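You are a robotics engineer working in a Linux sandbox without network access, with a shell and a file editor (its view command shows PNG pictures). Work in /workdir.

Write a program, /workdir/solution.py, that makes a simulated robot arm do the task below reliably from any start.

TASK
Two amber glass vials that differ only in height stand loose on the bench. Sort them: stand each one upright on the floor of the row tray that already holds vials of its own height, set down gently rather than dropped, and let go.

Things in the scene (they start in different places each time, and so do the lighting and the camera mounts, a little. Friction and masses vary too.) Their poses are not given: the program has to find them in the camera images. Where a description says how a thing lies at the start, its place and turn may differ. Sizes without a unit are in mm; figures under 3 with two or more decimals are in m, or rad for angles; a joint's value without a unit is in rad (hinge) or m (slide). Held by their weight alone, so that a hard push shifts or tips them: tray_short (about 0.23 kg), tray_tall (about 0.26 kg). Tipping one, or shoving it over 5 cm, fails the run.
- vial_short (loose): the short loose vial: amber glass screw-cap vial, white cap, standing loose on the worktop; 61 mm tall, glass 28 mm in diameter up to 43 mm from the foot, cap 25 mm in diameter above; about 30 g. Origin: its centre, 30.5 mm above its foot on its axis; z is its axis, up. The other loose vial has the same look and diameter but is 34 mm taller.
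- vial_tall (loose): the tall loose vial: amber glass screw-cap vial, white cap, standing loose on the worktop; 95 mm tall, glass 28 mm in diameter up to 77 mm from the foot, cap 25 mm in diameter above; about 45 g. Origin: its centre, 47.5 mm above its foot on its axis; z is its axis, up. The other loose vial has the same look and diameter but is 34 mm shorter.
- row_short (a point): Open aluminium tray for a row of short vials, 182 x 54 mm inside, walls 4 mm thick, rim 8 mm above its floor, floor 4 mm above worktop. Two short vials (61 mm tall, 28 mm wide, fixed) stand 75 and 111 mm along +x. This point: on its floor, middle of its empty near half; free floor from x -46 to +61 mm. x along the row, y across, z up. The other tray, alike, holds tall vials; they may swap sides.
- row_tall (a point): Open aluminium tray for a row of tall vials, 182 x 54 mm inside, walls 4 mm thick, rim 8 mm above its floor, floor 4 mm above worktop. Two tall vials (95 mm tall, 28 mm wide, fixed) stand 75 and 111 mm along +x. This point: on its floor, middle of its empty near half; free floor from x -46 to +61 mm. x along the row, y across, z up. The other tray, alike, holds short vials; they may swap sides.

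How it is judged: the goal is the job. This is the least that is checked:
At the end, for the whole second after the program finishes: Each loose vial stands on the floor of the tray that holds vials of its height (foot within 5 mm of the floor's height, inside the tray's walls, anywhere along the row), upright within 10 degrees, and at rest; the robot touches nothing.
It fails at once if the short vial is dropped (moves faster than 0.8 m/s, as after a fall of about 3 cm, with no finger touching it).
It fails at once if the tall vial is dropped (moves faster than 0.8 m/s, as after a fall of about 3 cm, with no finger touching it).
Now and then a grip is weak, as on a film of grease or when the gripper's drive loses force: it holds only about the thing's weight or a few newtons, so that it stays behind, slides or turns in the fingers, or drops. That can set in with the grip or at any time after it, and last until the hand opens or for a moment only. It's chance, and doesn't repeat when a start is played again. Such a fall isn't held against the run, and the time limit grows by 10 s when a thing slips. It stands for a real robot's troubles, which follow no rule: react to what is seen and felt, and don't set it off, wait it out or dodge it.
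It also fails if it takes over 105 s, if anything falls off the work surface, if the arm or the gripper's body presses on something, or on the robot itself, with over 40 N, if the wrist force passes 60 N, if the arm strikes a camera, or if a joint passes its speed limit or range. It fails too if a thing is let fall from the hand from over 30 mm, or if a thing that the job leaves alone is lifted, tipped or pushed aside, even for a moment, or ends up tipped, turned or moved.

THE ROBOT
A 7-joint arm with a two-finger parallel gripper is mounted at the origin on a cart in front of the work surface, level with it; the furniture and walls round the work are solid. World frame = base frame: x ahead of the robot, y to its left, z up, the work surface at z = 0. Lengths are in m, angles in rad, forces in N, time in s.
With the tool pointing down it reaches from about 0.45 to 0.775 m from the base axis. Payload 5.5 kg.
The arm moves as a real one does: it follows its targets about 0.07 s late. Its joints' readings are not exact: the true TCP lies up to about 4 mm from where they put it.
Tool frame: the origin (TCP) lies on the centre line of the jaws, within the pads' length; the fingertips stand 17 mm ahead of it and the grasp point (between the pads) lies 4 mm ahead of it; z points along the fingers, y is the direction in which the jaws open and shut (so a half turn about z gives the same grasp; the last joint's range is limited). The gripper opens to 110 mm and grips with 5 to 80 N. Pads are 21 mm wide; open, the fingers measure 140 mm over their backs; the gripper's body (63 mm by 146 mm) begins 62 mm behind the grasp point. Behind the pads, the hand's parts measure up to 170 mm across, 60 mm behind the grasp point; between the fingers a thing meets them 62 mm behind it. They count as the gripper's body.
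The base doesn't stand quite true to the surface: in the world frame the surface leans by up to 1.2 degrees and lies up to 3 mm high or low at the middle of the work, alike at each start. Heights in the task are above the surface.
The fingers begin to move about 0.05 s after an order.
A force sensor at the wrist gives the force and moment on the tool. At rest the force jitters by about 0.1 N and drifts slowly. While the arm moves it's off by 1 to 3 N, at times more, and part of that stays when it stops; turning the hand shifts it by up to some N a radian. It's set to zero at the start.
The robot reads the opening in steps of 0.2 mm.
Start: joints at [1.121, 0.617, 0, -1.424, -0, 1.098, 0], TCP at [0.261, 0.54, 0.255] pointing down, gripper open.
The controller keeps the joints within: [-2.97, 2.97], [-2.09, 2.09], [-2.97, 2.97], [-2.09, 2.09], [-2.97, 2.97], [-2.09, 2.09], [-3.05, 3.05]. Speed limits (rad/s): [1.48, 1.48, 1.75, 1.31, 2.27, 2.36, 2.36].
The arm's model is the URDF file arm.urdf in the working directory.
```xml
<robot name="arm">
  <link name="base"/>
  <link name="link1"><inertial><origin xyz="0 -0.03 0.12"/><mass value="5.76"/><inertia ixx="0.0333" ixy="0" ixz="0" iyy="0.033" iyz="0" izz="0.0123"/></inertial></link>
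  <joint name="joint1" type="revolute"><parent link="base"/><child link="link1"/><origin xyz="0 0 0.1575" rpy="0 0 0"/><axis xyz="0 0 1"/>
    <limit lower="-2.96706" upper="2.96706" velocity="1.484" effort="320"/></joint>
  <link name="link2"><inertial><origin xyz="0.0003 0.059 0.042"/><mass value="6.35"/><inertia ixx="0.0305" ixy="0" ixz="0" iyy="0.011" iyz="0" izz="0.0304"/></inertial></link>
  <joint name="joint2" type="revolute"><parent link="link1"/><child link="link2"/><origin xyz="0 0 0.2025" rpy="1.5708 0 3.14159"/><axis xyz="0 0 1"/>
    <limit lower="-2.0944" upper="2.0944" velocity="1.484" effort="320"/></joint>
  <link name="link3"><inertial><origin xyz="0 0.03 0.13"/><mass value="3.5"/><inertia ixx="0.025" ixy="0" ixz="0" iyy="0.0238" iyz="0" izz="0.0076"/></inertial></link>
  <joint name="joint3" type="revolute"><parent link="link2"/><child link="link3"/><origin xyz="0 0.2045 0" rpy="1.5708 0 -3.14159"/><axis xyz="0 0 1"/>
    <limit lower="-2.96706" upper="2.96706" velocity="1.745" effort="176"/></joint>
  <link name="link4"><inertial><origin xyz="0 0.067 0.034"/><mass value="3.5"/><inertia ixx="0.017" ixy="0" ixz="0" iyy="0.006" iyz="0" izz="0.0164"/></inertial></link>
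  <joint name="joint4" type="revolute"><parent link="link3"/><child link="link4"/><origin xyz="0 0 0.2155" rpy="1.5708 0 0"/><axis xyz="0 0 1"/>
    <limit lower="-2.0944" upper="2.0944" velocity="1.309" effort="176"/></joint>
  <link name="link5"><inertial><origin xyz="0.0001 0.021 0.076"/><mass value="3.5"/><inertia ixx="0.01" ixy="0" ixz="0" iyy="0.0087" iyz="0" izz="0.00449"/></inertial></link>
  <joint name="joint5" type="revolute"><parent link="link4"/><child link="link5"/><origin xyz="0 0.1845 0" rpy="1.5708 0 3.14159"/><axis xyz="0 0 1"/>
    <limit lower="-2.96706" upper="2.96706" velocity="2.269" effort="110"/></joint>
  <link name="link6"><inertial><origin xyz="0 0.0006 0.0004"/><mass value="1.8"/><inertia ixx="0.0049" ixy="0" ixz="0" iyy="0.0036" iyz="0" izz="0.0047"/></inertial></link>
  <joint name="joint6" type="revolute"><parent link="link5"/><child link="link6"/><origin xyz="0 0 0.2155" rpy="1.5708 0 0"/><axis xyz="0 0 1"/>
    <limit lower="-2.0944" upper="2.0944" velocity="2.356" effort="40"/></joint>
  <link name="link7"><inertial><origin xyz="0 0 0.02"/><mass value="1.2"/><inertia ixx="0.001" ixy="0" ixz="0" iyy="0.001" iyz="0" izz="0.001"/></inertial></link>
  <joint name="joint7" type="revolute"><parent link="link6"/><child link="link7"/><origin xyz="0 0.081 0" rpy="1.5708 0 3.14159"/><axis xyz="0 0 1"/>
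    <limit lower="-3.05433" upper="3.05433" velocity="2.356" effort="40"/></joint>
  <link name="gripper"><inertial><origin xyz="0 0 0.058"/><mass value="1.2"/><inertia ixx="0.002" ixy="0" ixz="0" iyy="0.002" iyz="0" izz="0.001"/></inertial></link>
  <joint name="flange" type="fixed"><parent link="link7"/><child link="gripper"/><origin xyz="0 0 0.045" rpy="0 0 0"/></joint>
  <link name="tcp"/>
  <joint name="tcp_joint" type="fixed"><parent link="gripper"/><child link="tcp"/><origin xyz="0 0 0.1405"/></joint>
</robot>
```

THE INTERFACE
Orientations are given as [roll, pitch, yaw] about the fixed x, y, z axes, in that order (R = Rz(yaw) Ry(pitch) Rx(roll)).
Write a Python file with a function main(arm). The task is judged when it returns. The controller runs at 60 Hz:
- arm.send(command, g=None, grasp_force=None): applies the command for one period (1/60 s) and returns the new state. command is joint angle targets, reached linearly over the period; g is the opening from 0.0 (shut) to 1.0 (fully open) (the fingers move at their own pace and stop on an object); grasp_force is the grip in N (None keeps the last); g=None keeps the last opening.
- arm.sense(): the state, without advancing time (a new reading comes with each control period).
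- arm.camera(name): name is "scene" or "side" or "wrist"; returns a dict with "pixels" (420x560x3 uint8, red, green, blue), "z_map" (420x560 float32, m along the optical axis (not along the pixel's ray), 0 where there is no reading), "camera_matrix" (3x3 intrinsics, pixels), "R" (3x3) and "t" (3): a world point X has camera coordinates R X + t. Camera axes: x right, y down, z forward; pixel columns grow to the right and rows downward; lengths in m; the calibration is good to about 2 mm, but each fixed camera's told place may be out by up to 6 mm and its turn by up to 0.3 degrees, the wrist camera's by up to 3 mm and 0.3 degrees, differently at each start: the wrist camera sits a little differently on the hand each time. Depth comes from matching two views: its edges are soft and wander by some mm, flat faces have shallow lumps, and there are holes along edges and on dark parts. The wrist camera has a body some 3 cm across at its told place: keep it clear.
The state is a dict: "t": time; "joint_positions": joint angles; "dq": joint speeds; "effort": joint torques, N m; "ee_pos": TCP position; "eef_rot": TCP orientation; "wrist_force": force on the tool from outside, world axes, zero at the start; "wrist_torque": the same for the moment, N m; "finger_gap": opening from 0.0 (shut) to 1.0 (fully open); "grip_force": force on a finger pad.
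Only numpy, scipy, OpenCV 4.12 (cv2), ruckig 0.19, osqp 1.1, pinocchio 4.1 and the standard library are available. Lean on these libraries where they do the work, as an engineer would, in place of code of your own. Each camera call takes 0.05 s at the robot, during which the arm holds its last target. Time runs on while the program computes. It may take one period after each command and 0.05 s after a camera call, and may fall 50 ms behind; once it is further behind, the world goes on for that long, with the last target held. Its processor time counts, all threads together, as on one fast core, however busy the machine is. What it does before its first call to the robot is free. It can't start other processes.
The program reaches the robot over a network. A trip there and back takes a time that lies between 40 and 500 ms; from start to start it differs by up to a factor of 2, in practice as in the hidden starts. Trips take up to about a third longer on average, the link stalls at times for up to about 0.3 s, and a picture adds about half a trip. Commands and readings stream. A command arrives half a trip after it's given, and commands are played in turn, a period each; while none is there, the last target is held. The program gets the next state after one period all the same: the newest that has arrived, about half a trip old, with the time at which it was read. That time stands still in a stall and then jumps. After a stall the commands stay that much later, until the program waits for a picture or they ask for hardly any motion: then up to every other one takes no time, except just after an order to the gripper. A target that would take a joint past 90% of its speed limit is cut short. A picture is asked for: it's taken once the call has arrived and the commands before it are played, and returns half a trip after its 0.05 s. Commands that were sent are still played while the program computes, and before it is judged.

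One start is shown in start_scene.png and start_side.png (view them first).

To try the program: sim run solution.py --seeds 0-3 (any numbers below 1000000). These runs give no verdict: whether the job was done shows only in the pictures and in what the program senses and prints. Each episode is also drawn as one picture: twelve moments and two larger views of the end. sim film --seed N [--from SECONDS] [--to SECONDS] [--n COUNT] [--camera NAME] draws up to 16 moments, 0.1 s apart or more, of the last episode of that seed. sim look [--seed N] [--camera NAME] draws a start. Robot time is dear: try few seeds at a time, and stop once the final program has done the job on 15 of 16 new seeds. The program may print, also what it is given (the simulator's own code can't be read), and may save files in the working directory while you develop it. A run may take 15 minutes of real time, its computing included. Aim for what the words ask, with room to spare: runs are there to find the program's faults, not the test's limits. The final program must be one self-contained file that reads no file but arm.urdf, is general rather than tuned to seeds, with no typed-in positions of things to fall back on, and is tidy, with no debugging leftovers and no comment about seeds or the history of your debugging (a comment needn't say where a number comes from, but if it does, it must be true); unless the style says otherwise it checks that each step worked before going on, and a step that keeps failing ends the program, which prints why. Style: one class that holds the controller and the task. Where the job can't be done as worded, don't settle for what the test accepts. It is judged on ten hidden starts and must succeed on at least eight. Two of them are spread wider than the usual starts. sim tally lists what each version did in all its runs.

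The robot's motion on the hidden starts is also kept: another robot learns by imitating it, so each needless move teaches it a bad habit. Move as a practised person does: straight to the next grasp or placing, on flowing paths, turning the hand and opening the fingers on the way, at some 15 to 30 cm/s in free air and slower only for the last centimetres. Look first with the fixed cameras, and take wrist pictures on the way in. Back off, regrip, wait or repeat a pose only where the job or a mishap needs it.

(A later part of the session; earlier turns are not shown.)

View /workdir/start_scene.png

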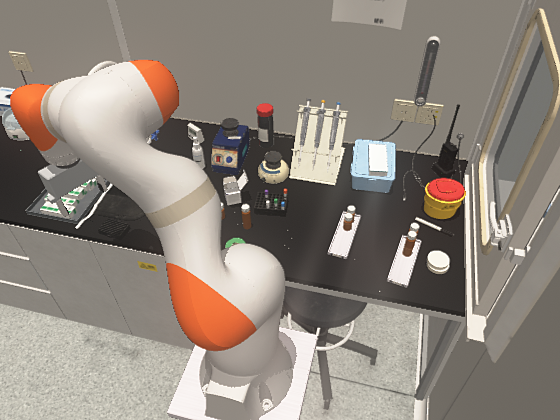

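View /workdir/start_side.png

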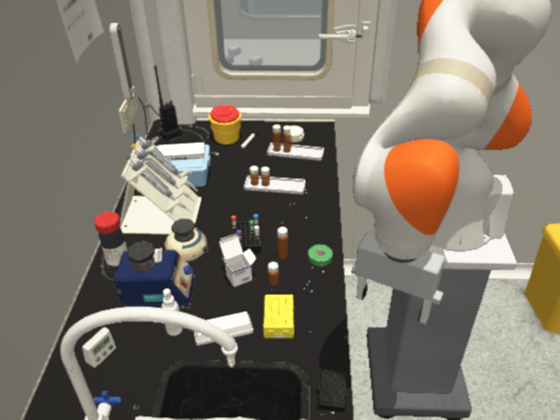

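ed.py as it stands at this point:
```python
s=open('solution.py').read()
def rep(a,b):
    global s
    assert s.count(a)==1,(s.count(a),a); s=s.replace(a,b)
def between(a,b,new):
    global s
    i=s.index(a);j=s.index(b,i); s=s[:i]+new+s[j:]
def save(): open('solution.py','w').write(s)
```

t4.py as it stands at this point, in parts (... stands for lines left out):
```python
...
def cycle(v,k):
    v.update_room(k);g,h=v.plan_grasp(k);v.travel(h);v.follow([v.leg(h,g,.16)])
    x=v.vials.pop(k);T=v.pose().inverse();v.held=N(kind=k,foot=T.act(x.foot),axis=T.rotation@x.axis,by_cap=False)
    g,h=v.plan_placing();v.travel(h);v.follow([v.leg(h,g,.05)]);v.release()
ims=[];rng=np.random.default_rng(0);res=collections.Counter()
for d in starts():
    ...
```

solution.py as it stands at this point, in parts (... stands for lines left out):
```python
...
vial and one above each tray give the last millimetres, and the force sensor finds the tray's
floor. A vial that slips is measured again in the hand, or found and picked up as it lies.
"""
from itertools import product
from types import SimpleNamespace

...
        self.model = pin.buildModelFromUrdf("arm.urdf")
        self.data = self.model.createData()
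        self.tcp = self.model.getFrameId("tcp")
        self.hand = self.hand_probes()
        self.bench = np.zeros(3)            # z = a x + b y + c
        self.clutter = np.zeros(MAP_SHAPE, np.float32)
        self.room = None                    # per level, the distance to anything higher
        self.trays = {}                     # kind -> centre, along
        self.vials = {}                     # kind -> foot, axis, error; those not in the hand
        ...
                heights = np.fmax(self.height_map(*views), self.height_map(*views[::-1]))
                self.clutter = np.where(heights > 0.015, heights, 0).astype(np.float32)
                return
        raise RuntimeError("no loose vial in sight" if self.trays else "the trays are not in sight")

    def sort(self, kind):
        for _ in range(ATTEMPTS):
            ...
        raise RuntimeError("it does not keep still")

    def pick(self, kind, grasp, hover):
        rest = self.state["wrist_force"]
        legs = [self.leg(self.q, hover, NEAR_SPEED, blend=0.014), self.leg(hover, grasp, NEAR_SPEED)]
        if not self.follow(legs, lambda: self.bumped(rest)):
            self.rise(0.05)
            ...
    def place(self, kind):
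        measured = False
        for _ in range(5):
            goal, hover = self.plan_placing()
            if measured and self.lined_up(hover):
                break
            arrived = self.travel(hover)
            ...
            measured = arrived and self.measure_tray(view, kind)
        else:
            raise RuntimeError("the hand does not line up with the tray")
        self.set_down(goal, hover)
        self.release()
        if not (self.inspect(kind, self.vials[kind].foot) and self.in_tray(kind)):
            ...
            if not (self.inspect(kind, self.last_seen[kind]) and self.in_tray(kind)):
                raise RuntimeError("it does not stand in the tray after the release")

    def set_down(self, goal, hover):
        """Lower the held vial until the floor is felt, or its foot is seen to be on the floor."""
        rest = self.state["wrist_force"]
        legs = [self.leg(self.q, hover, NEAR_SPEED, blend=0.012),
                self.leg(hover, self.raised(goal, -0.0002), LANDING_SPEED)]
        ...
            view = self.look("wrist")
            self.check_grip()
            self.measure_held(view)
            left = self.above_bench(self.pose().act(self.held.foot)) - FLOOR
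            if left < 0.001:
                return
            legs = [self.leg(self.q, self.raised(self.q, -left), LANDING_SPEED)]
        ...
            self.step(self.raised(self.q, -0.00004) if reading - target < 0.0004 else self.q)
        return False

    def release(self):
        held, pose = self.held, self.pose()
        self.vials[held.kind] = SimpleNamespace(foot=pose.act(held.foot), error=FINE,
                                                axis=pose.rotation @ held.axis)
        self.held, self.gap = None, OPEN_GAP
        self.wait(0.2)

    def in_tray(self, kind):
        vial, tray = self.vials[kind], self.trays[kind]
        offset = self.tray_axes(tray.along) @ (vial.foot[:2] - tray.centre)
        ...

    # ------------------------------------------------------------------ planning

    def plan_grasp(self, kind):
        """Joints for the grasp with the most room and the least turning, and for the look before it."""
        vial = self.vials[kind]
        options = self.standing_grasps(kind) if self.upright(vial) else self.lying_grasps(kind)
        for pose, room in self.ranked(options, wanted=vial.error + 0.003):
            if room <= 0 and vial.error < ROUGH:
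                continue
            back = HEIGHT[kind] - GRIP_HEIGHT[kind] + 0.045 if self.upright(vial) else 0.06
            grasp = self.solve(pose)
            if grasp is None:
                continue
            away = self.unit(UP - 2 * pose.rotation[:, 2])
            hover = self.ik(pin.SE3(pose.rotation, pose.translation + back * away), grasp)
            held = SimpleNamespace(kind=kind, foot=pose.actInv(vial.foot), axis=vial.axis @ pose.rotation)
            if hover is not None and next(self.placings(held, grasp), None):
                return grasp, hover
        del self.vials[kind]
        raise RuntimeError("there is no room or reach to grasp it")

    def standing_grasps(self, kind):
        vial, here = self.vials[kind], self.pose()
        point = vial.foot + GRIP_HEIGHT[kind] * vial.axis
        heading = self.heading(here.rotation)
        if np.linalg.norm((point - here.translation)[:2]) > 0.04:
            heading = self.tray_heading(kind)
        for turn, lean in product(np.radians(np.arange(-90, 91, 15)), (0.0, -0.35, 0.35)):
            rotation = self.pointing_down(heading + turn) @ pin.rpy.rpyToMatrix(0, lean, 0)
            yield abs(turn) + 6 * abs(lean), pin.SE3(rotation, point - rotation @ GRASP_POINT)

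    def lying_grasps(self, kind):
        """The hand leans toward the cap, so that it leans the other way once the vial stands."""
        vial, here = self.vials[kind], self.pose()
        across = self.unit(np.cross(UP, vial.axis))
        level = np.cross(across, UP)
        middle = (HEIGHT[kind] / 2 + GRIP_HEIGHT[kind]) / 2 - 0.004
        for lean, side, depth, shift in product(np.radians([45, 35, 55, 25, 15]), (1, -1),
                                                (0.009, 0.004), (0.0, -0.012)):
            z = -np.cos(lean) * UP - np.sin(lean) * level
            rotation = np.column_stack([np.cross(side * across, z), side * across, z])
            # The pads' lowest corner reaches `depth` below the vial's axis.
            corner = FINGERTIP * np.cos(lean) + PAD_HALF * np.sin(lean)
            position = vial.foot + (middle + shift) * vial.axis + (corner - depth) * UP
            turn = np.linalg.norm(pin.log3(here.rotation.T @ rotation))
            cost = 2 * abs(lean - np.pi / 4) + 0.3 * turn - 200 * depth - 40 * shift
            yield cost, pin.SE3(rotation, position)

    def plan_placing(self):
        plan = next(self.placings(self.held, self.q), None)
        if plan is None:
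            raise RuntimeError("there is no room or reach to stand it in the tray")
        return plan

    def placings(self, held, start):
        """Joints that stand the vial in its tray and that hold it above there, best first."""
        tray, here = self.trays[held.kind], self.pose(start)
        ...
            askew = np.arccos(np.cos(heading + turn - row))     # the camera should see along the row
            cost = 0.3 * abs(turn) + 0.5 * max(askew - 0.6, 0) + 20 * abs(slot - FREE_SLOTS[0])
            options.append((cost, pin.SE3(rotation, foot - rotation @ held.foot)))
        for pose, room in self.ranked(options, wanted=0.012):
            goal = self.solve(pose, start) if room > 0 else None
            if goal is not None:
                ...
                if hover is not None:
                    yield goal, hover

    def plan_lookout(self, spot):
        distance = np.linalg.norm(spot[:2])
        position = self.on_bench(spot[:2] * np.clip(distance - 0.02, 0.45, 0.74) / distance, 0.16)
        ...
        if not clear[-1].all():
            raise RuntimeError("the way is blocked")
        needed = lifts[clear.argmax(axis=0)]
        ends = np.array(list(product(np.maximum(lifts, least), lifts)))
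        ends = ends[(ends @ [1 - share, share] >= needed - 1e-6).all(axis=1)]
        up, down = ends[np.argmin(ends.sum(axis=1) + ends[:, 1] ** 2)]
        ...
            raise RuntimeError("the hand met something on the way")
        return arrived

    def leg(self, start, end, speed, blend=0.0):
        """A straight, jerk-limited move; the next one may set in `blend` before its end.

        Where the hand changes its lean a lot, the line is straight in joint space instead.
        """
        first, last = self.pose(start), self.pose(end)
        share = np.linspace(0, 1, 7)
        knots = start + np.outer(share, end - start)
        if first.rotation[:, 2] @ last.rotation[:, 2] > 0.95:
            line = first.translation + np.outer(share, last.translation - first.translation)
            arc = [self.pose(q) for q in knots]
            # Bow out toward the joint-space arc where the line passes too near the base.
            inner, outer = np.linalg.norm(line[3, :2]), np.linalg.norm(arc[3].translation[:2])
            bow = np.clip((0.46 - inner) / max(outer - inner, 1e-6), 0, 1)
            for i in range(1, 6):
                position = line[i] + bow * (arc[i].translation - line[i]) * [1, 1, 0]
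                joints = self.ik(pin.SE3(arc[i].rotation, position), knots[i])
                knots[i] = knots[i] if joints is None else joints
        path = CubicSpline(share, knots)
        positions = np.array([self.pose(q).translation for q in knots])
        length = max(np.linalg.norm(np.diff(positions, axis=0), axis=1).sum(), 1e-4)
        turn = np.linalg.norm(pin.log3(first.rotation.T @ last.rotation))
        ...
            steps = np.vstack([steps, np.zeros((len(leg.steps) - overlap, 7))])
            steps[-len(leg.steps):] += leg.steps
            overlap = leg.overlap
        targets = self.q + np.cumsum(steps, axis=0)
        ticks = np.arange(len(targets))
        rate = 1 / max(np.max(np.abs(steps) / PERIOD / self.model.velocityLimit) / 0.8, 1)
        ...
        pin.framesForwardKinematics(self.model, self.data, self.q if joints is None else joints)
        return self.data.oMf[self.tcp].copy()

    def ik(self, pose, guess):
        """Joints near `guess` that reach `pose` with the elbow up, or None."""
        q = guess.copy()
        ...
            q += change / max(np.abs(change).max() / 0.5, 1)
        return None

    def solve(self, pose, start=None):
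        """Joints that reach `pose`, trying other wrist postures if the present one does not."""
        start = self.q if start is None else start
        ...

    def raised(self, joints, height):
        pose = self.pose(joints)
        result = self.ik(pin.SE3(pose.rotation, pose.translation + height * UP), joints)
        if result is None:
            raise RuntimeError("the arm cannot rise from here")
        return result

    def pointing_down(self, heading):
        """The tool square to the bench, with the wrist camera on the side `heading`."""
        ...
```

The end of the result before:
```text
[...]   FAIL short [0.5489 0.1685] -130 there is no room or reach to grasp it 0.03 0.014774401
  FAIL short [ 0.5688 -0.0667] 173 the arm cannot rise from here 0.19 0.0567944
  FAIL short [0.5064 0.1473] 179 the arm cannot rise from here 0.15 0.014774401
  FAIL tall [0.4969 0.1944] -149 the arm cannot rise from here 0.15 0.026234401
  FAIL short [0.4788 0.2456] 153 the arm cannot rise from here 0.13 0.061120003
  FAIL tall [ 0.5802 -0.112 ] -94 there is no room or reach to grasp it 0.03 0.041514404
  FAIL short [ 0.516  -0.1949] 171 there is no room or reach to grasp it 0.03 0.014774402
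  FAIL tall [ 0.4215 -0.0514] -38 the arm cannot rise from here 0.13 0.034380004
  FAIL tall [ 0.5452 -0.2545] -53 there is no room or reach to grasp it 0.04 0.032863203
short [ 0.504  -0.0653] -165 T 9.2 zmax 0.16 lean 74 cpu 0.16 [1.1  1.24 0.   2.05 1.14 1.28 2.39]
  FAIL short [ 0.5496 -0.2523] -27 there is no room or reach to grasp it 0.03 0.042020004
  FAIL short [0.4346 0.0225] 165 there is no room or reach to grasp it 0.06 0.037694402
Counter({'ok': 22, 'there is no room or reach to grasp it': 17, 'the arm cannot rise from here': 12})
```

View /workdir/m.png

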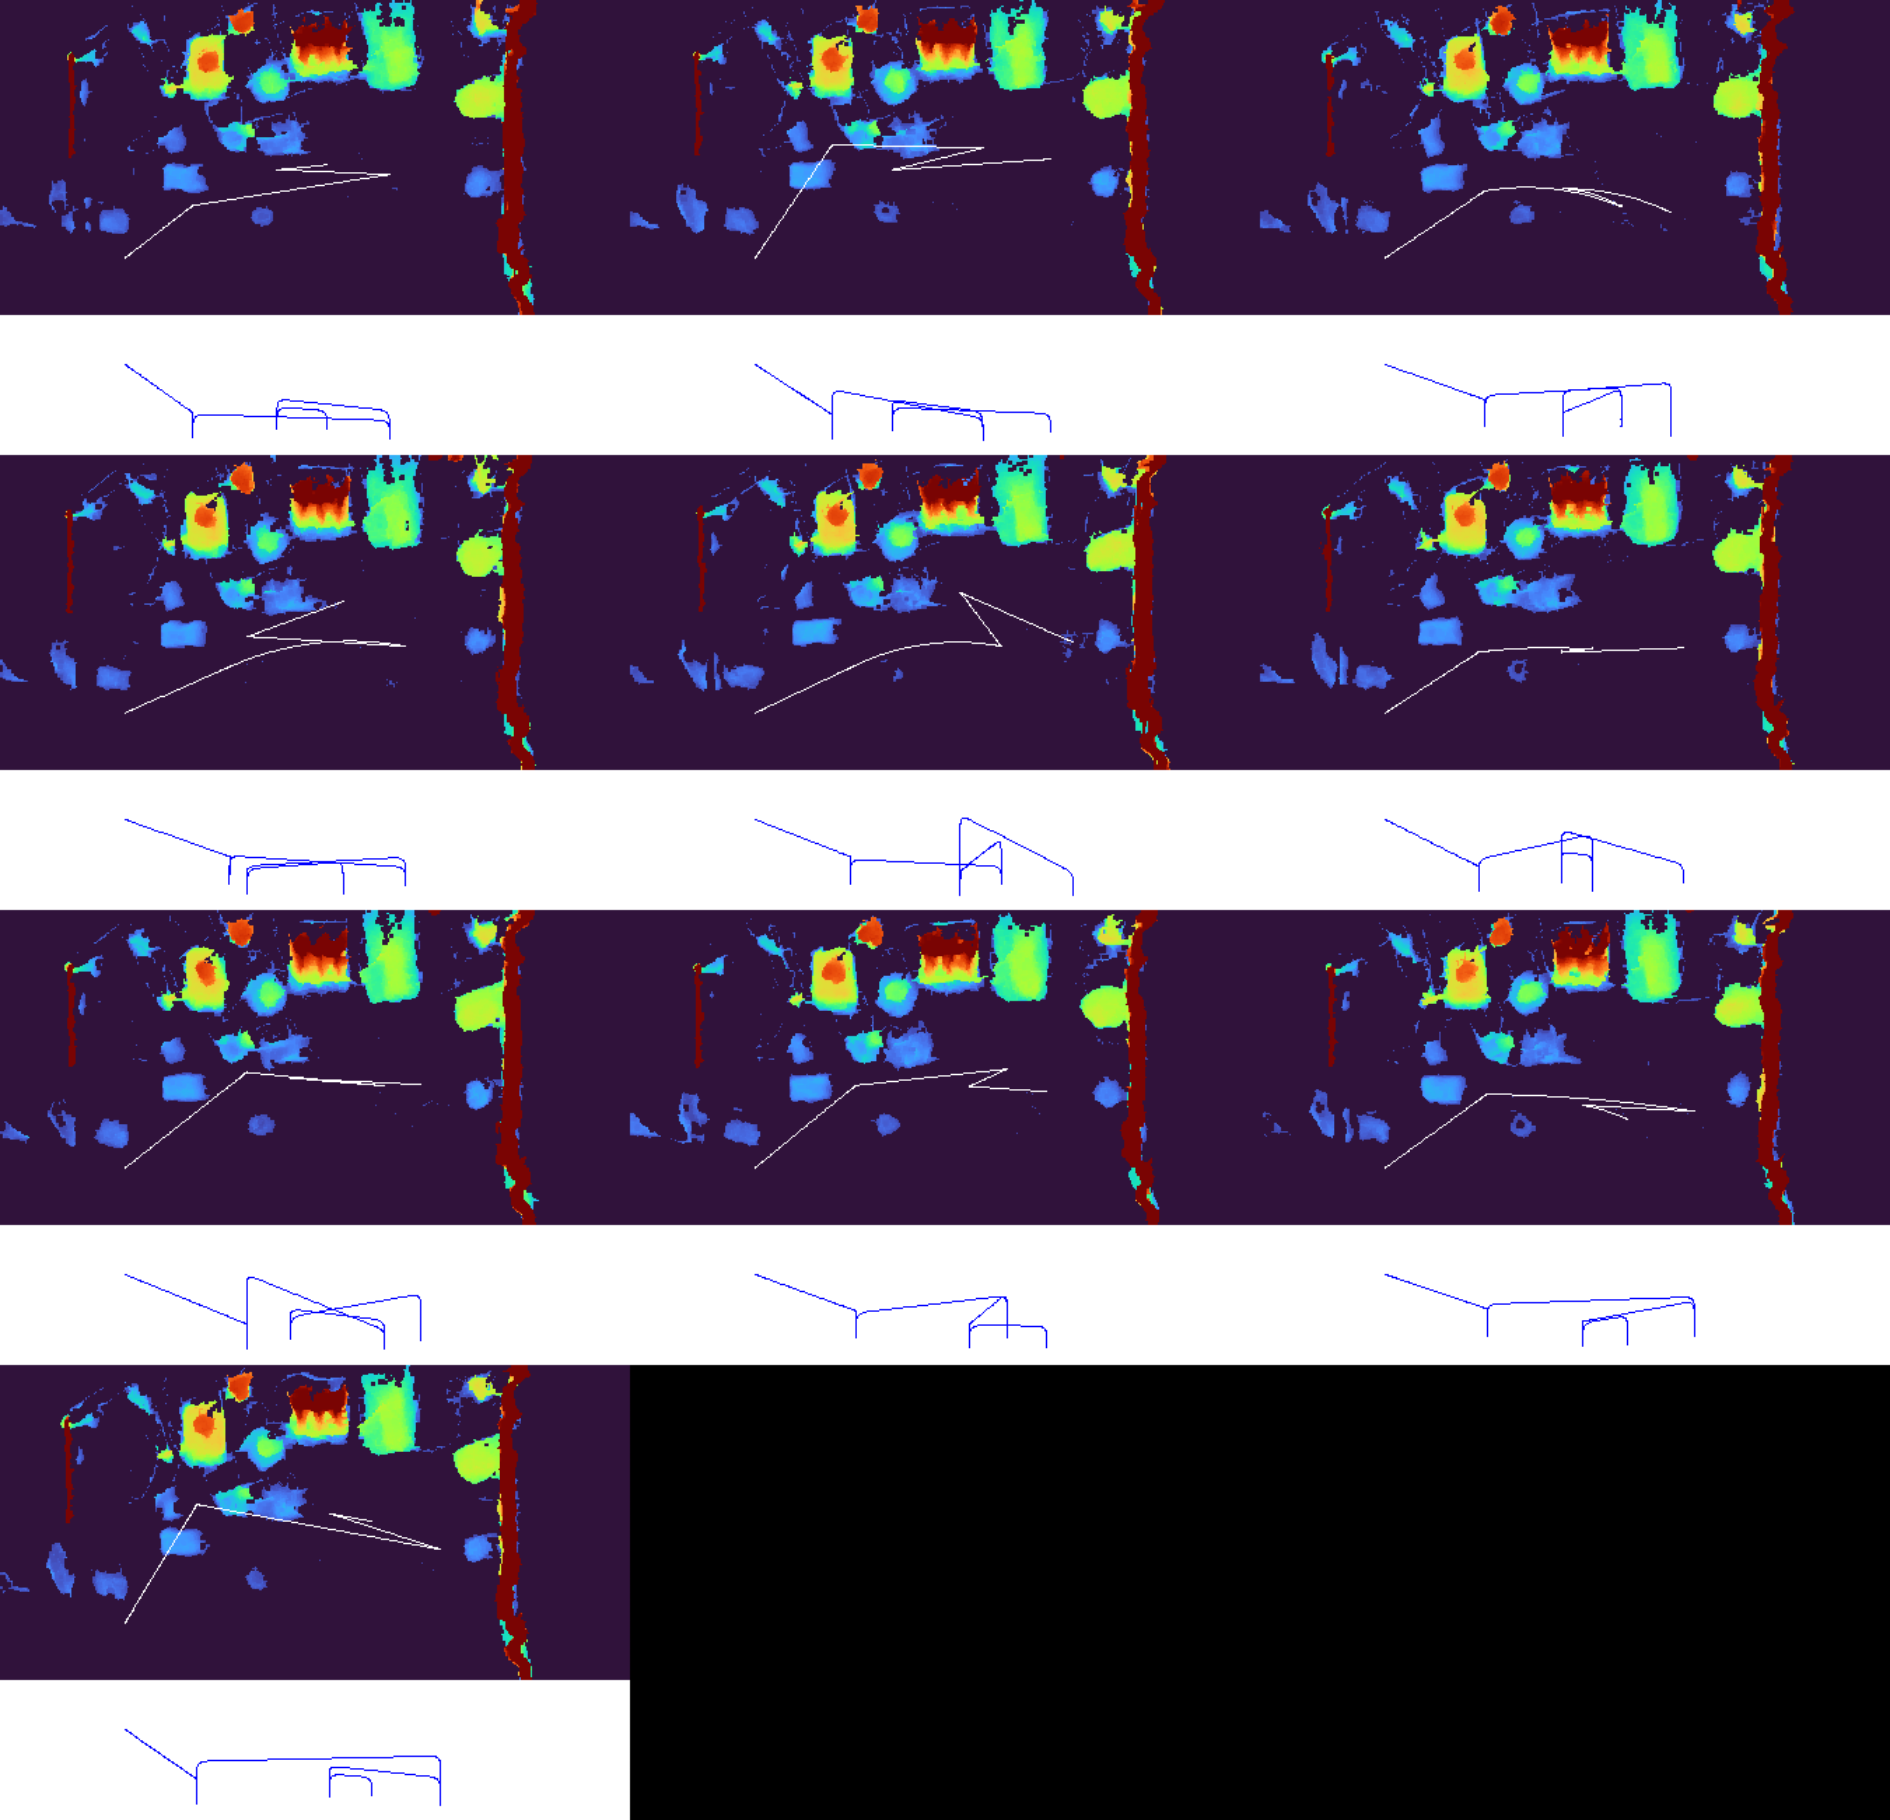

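```bash
cd /workdir; cat > e2.py <<'E'
from ed import *
# arched travel
between("        ends = np.array(list(product(np.maximum(lifts","        rest = self.state[\"wrist_force\"]\n        arrived",'''        # The shortest mix of a rise, an arch and a descent that stays above what is needed.
        shapes = np.stack(np.meshgrid(np.maximum(lifts, least), lifts[:15], lifts), axis=-1).reshape(-1, 3)
        profiles = shapes @ [1 - share, 4 * share * (1 - share), share]
        line = np.array([p.translation for p in poses])
        lengths = np.hypot(np.diff(profiles + line[:, 2]), np.linalg.norm(np.diff(line[:, :2], axis=0), axis=1))
        costs = lengths.sum(axis=1) + shapes[:, 0] + shapes[:, 2] + 0.7 * profiles.max(axis=1)
        up, arch, down = shapes[np.argmin(costs + 10 * (profiles < needed - 1e-6).any(axis=1))]
        first, last = self.raised(self.q, up), self.raised(goal, down)
        legs = [self.leg(a, b, FREE_SPEED, blend=0.04, arch=height)
                for a, b, height in ((self.q, first, 0), (first, last, arch), (last, goal, 0))
                if np.abs(a - b).max() > 1e-4]
''')
rep('''speed, blend=0.0):
        """A straight, jerk-limited move; the next''','''speed, blend=0.0, arch=0.0):
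        """A jerk-limited move, straight or arched; the next''')
rep("the line is straight in joint space instead.","it follows the joints' straight line instead.")
between("        if first.rotation[:, 2] @ last.rotation[:, 2] > 0.95:","        path = CubicSpline",'''        line = first.translation + np.outer(share, last.translation - first.translation)
        arc = [self.pose(q) for q in knots]
        # Bow out toward the joint-space arc where the line passes too near the base.
        inner, outer = np.linalg.norm(line[3, :2]), np.linalg.norm(arc[3].translation[:2])
        bow = np.clip((0.46 - inner) / max(outer - inner, 1e-6), 0, 1) * np.array([1, 1, 0])
        if first.rotation[:, 2] @ last.rotation[:, 2] < 0.95:
            bow = np.ones(3)
        for i in range(1, 6):
            position = line[i] + bow * (arc[i].translation - line[i]) + 4 * share[i] * (1 - share[i]) * arch * UP
            knots[i] = self.reach_for(pin.SE3(arc[i].rotation, position), knots[i])
''')
rep('''        result = self.ik(pin.SE3(pose.rotation, pose.translation + height * UP), joints)
        if result is None:
            raise RuntimeError("the arm cannot rise from here")
        return result
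''','''        return self.reach_for(pin.SE3(pose.rotation, pose.translation + height * UP), joints)
''')
between("    def ik(self, pose, guess):","    def solve(",'''    def pose_error(self, pose, joints):
        """The twist from the tool to `pose`, and its Jacobian with the elbow kept up."""
        jacobian = pin.computeFrameJacobian(self.model, self.data, joints, self.tcp, pin.LOCAL_WORLD_ALIGNED)
        jacobian[:, 2] = 0
        now = pin.updateFramePlacement(self.model, self.data, self.tcp)
        turn = pin.log3(pose.rotation @ now.rotation.T)
        return np.concatenate([pose.translation - now.translation, turn]), jacobian

    def ik(self, pose, guess):
        """Joints near `guess` that reach `pose` within their ranges, or None."""
        q = guess.copy()
        for _ in range(40):
            error, jacobian = self.pose_error(pose, q)
            if error @ error < 1e-12:
                q = (q + np.pi) % (2 * np.pi) - np.pi
                return q if q[3] < -0.3 and np.all(np.abs(q) < self.limits) else None
            change = jacobian.T @ np.linalg.solve(jacobian @ jacobian.T + 1e-5 * np.eye(6), error)
            q += change / max(np.abs(change).max() / 0.5, 1)
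        return None

    def reach_for(self, pose, guess):
        """Joints near `guess` for a point on a path; at the end of a joint's range the hand's lean gives way."""
        q, free, weights = guess.copy(), np.ones(7), np.array([1, 1, 1, 0.05, 0.05, 0.05])
        for _ in range(30):
            error, jacobian = self.pose_error(pose, q)
            jacobian = weights[:, None] * jacobian * free
            change = jacobian.T @ np.linalg.solve(jacobian @ jacobian.T + 1e-5 * np.eye(6), weights * error)
            if change @ change < 1e-12:
                break
            q += change / max(np.abs(change).max() / 0.2, 1)
            free = np.abs(q) <= self.limits if free.all() else free
            q = np.clip(q, -self.limits, self.limits)
        return q

''')
rep("        self.hand = self.hand_probes()\n","        self.limits = self.model.upperPositionLimit - 0.03\n        self.hand = self.hand_probes()\n")
rep("targets = self.q + np.cumsum(steps, axis=0)","targets = np.clip(self.q + np.cumsum(steps, axis=0), -self.limits - 0.01, self.limits + 0.01)")
# two-stage righting
rep("        self.room = None ","        self.bare = None                    # where the bench itself was seen\n        self.room = None ")
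rep("                return\n        raise RuntimeError(\"no loose","                self.bare = heights <= 0.015\n                return\n        raise RuntimeError(\"no loose")
between("    def plan_grasp(self, kind):","    def standing_grasps",'''    def plan_grasp(self, kind):
        """Joints at and above a grasp, if possible one in which the vial can be stood in its tray."""
        vial = self.vials[kind]
        plan = next(self.grasps(kind, vial, direct=True), None) or next(self.grasps(kind, vial, direct=False), None)
        if plan is None:
            del self.vials[kind]
            raise RuntimeError("there is no room or reach to grasp it")
        return plan

    def grasps(self, kind, vial, direct):
        """Reachable grasps, those with the most room and the least turning first."""
        if self.upright(vial):
            options, back = self.standing_grasps(kind, vial), HEIGHT[kind] - GRIP_HEIGHT[kind] + 0.045
        else:
            options, back = self.lying_grasps(kind, vial, (45, 35, 55, 25) if direct else (0, -15, 15, -30)), 0.06
        for pose, room in self.ranked(options, wanted=vial.error + 0.003):
            grasp = self.solve(pose) if room > 0 or vial.error == ROUGH else None
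            if grasp is None:
                continue
            away = self.unit(UP - 2 * pose.rotation[:, 2])
            hover = self.ik(pin.SE3(pose.rotation, pose.translation + back * away), grasp)
            held = SimpleNamespace(kind=kind, foot=pose.actInv(vial.foot), axis=vial.axis @ pose.rotation)
            if hover is not None and (not direct or next(self.placings(held, grasp), None)):
                yield grasp, hover

''')
rep('''    def standing_grasps(self, kind):
        vial, here = self.vials[kind], self.pose()''','''    def standing_grasps(self, kind, vial):
        here = self.pose()''')
rep('''    def lying_grasps(self, kind):
        """The hand leans toward the cap, so that it leans the other way once the vial stands."""
        vial, here = self.vials[kind], self.pose()''','''    def lying_grasps(self, kind, vial, leans):
        """The hand leans toward the cap by `leans` degrees, and the other way once the vial stands."""
        here, leans = self.pose(), np.radians(leans)''')
rep('''product(np.radians([45, 35, 55, 25, 15]), (1, -1),
                                                (0.009, 0.004), (0.0, -0.012)):''','''product(leans, (1, -1), (0.009, 0.004), (0.0, -0.012, 0.012)):''')
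rep("cost = 2 * abs(lean - np.pi / 4) + 0.3 * turn - 200 * depth - 40 * shift","cost = abs(lean - leans[0]) + 0.3 * turn - 200 * depth + 60 * abs(shift)")
rep("position = vial.foot + (middle + shift) * vial.axis + (corner - depth) * UP","along = min(middle + shift, HEIGHT[kind] - CAP_LENGTH - 0.005)\n            position = vial.foot + along * vial.axis + (corner - depth) * UP")
between("    def plan_placing(self):","    def placings(","")
between("        for pose, room in self.ranked(options, wanted=0.012):","    def plan_lookout",'''        return self.landings(options, start)

    def plan_laying(self):
        """Joints at and above a bare spot, to lay the held vial down so that a new grasp can right it."""
        held, here = self.held, self.pose()
        lean = np.arctan(held.axis[2] / held.axis[0])
        space = np.minimum(self.room[0], CELL * cv2.distanceTransform(np.uint8(self.grown(self.bare, 3)), cv2.DIST_L2, 3))
        options = []
        for cell, turn in product(6 * np.argwhere(space[::6, ::6] > 0.06), np.radians(np.arange(-180, 180, 30))):
            spot = self.on_bench(MAP_ORIGIN + CELL * cell, RADIUS)
            rotation = self.pointing_down(self.heading(here.rotation) + turn) @ pin.rpy.rpyToMatrix(0, lean, 0)
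            if 0.45 < np.linalg.norm(spot) < 0.65 and spot @ rotation @ held.axis > 0:
                cost = 0.3 * abs(turn) + 3 * np.linalg.norm(spot - here.translation) - 10 * space[tuple(cell)]
                middle = held.foot + HEIGHT[held.kind] / 2 * held.axis
                options.append((cost, pin.SE3(rotation, spot - rotation @ middle)))
        for goal, hover in islice(self.landings(options, self.q), 60 if options else 0):
            if next(self.grasps(held.kind, self.let_go_at(goal), direct=True), None):
                return goal, hover
        raise RuntimeError("there is no room or reach to stand it in the tray")

    def landings(self, options, start):
        for pose, room in self.ranked(options, wanted=0.012):
            goal = self.solve(pose, start) if room > 0 else None
            if goal is not None:
                hover = self.ik(pin.SE3(pose.rotation, pose.translation + 0.022 * UP), goal)
                if hover is not None:
                    yield goal, hover

    def let_go_at(self, joints):
        pose = self.pose(joints)
        return SimpleNamespace(foot=pose.act(self.held.foot), axis=pose.rotation @ self.held.axis, error=FINE)

''')
rep("import product","import islice, product")
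between("    def release(self):","    def in_tray",'''    def release(self):
        self.vials[self.held.kind] = self.let_go_at(self.q)
        self.held, self.gap = None, OPEN_GAP
        self.wait(0.2)

''')
rep('''            goal, hover = self.plan_placing()
''','''            goal, hover = next(self.placings(self.held, self.q), (None, None))
            if goal is None:
                self.lay_down()
                raise RuntimeError("it needs another grasp to be stood up")
''')
rep("self.set_down(goal, hover)","self.set_down(goal, hover, FLOOR)")
rep('''    def set_down(self, goal, hover):
        """Lower the held vial until the floor is felt, or its foot is seen to be on the floor."""''','''    def lay_down(self):
        goal, hover = self.plan_laying()
        if not self.travel(hover):
            self.measure_held(self.look("wrist"))
            raise RuntimeError("it slid in the fingers")
        self.set_down(goal, hover, RADIUS)
        self.release()

    def set_down(self, goal, hover, foot_height):
        """Lower the held vial until its support is felt, or its foot is seen at `foot_height`."""''')
rep("self.held.foot)) - FLOOR\n","self.held.foot)) - foot_height\n")
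rep("np.arctan(held.axis[2] / held.axis[0])","np.arctan2(held.axis[2] * np.copysign(1, held.axis[0]), abs(held.axis[0]))")
save()
E
python3 e2.py
python3 - <<'E'
s=open('t4.py').read()
s=s.replace("    g,h=v.plan_placing();v.travel(h);v.follow([v.leg(h,g,.05)]);v.release()","""    p=next(v.placings(v.held,v.q),None);g,h=p or v.plan_laying();v.travel(h);v.follow([v.leg(h,g,.05)]);v.release()
    if p is None: res['two']+=1;cycle(v,k)""").replace("range(14)","range(24)").replace("if i<3:","if i<4:")
open('t4.py','w').write(s)
E
OMP_NUM_THREADS=1 OPENBLAS_NUM_THREADS=1 python3 t4.py
```

View /workdir/m.png

```text
  FAIL short [ 0.5231 -0.089 ] 179 the way is blocked 0.28 0.022920001
short [0.4881 0.225 ] 0 T 12.5 zmax 0.17 lean 65 cpu 0.15 [0.54 1.12 0.   2.06 1.58 1.27 1.2 ]
tall [0.485  0.0411] 178 T 11.0 zmax 0.16 lean 45 cpu 0.33 [0.75 1.09 0.   1.93 0.98 1.26 2.71]
tall [ 0.4995 -0.0089] 103 T 13.6 zmax 0.16 lean 65 cpu 0.15 [0.88 1.1  0.   1.9  2.21 1.04 2.88]
  FAIL tall [0.4057 0.0956] -174 there is no room or reach to grasp it 0.04 0.036037203
short [0.4813 0.2005] -164 T 17.0 zmax 0.19 lean 54 cpu 0.37 [1.07 1.01 0.   1.96 2.11 1.19 2.84]
tall [ 0.5645 -0.0715] 119 T 8.0 zmax 0.17 lean 46 cpu 0.15 [0.71 0.98 0.   1.88 1.51 1.23 2.65]
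tall [ 0.4147 -0.0381] -26 T 6.6 zmax 0.16 lean 45 cpu 0.16 [0.77 1.12 0.   1.97 1.2  1.49 2.7 ]
short [0.4847 0.0225] -136 T 11.7 zmax 0.16 lean 45 cpu 0.34 [0.4  1.01 0.   1.96 1.93 1.08 2.7 ]
  FAIL tall [0.5423 0.013 ] 117 there is no room or reach to grasp it 0.03 0.016937202
tall [ 0.4512 -0.26  ] -174 T 8.1 zmax 0.16 lean 64 cpu 0.15 [0.71 1.07 0.   2.06 1.54 1.16 2.29]
short [ 0.516  -0.1949] 171 T 25.9 zmax 0.21 lean 67 cpu 0.21 [0.72 1.1  0.   2.07 2.57 1.19 1.41]
  FAIL short [ 0.5496 -0.2523] -27 there is no room or reach to grasp it 0.04 0.019100001
  FAIL short [0.4346 0.0225] 165 there is no room or reach to grasp it 0.04 0.038200002
  FAIL tall [0.434  0.0175] 13 there is no room or reach to grasp it 0.04 0.0240716
short [0.5388 0.022 ] 84 T 14.5 zmax 0.20 lean 65 cpu 0.17 [0.9  1.14 0.   2.06 2.77 1.12 1.47]
tall [ 0.504  -0.0454] -77 T 7.3 zmax 0.16 lean 45 cpu 0.15 [0.44 1.11 0.   1.88 1.03 1.3  2.65]
short [0.4458 0.0824] 70 T 17.5 zmax 0.20 lean 44 cpu 0.17 [0.72 1.07 0.   1.98 2.92 1.32 1.95]
tall [0.4391 0.2345] 62 T 14.9 zmax 0.25 lean 54 cpu 0.17 [0.92 1.1  0.   1.96 2.42 1.4  1.6 ]
  FAIL short [0.5423 0.1643] 64 there is no room or reach to grasp it 0.04 0.014774401
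short [ 0.4024 -0.0343] -114 T 28.0 zmax 0.16 lean 34 cpu 0.20 [0.75 1.02 0.   2.06 2.66 1.03 2.09]
short [ 0.5208 -0.0167] 120 T 15.3 zmax 0.18 lean 55 cpu 0.16 [0.97 1.06 0.   1.96 2.54 0.99 2.72]
  FAIL tall [0.4529 0.1743] -83 there is no room or reach to grasp it 0.04 0.036037203
short [ 0.5854 -0.0706] -41 T 7.7 zmax 0.17 lean 45 cpu 0.17 [0.82 1.39 0.   1.95 0.96 1.88 2.76]
short [0.417 0.02 ] 85 T 13.5 zmax 0.21 lean 45 cpu 0.16 [0.84 0.96 0.   2.06 2.47 1.09 1.23]
  FAIL short [0.4288 0.1119] 61 there is no room or reach to grasp it 0.04 0.0317116
short [ 0.4632 -0.0928] -2 T 6.7 zmax 0.16 lean 54 cpu 0.15 [0.97 1.09 0.   2.01 2.08 1.4  2.93]
tall [0.4945 0.1524] -118 T 7.8 zmax 0.16 lean 64 cpu 0.16 [0.35 1.13 0.   2.02 1.35 1.23 2.26]
tall [ 0.4019 -0.139 ] -36 T 6.5 zmax 0.16 lean 45 cpu 0.16 [0.59 1.14 0.   1.98 1.79 1.52 2.69]
Counter({'ok': 101, 'two': 23, 'there is no room or reach to grasp it': 8, 'the way is blocked': 1})
```

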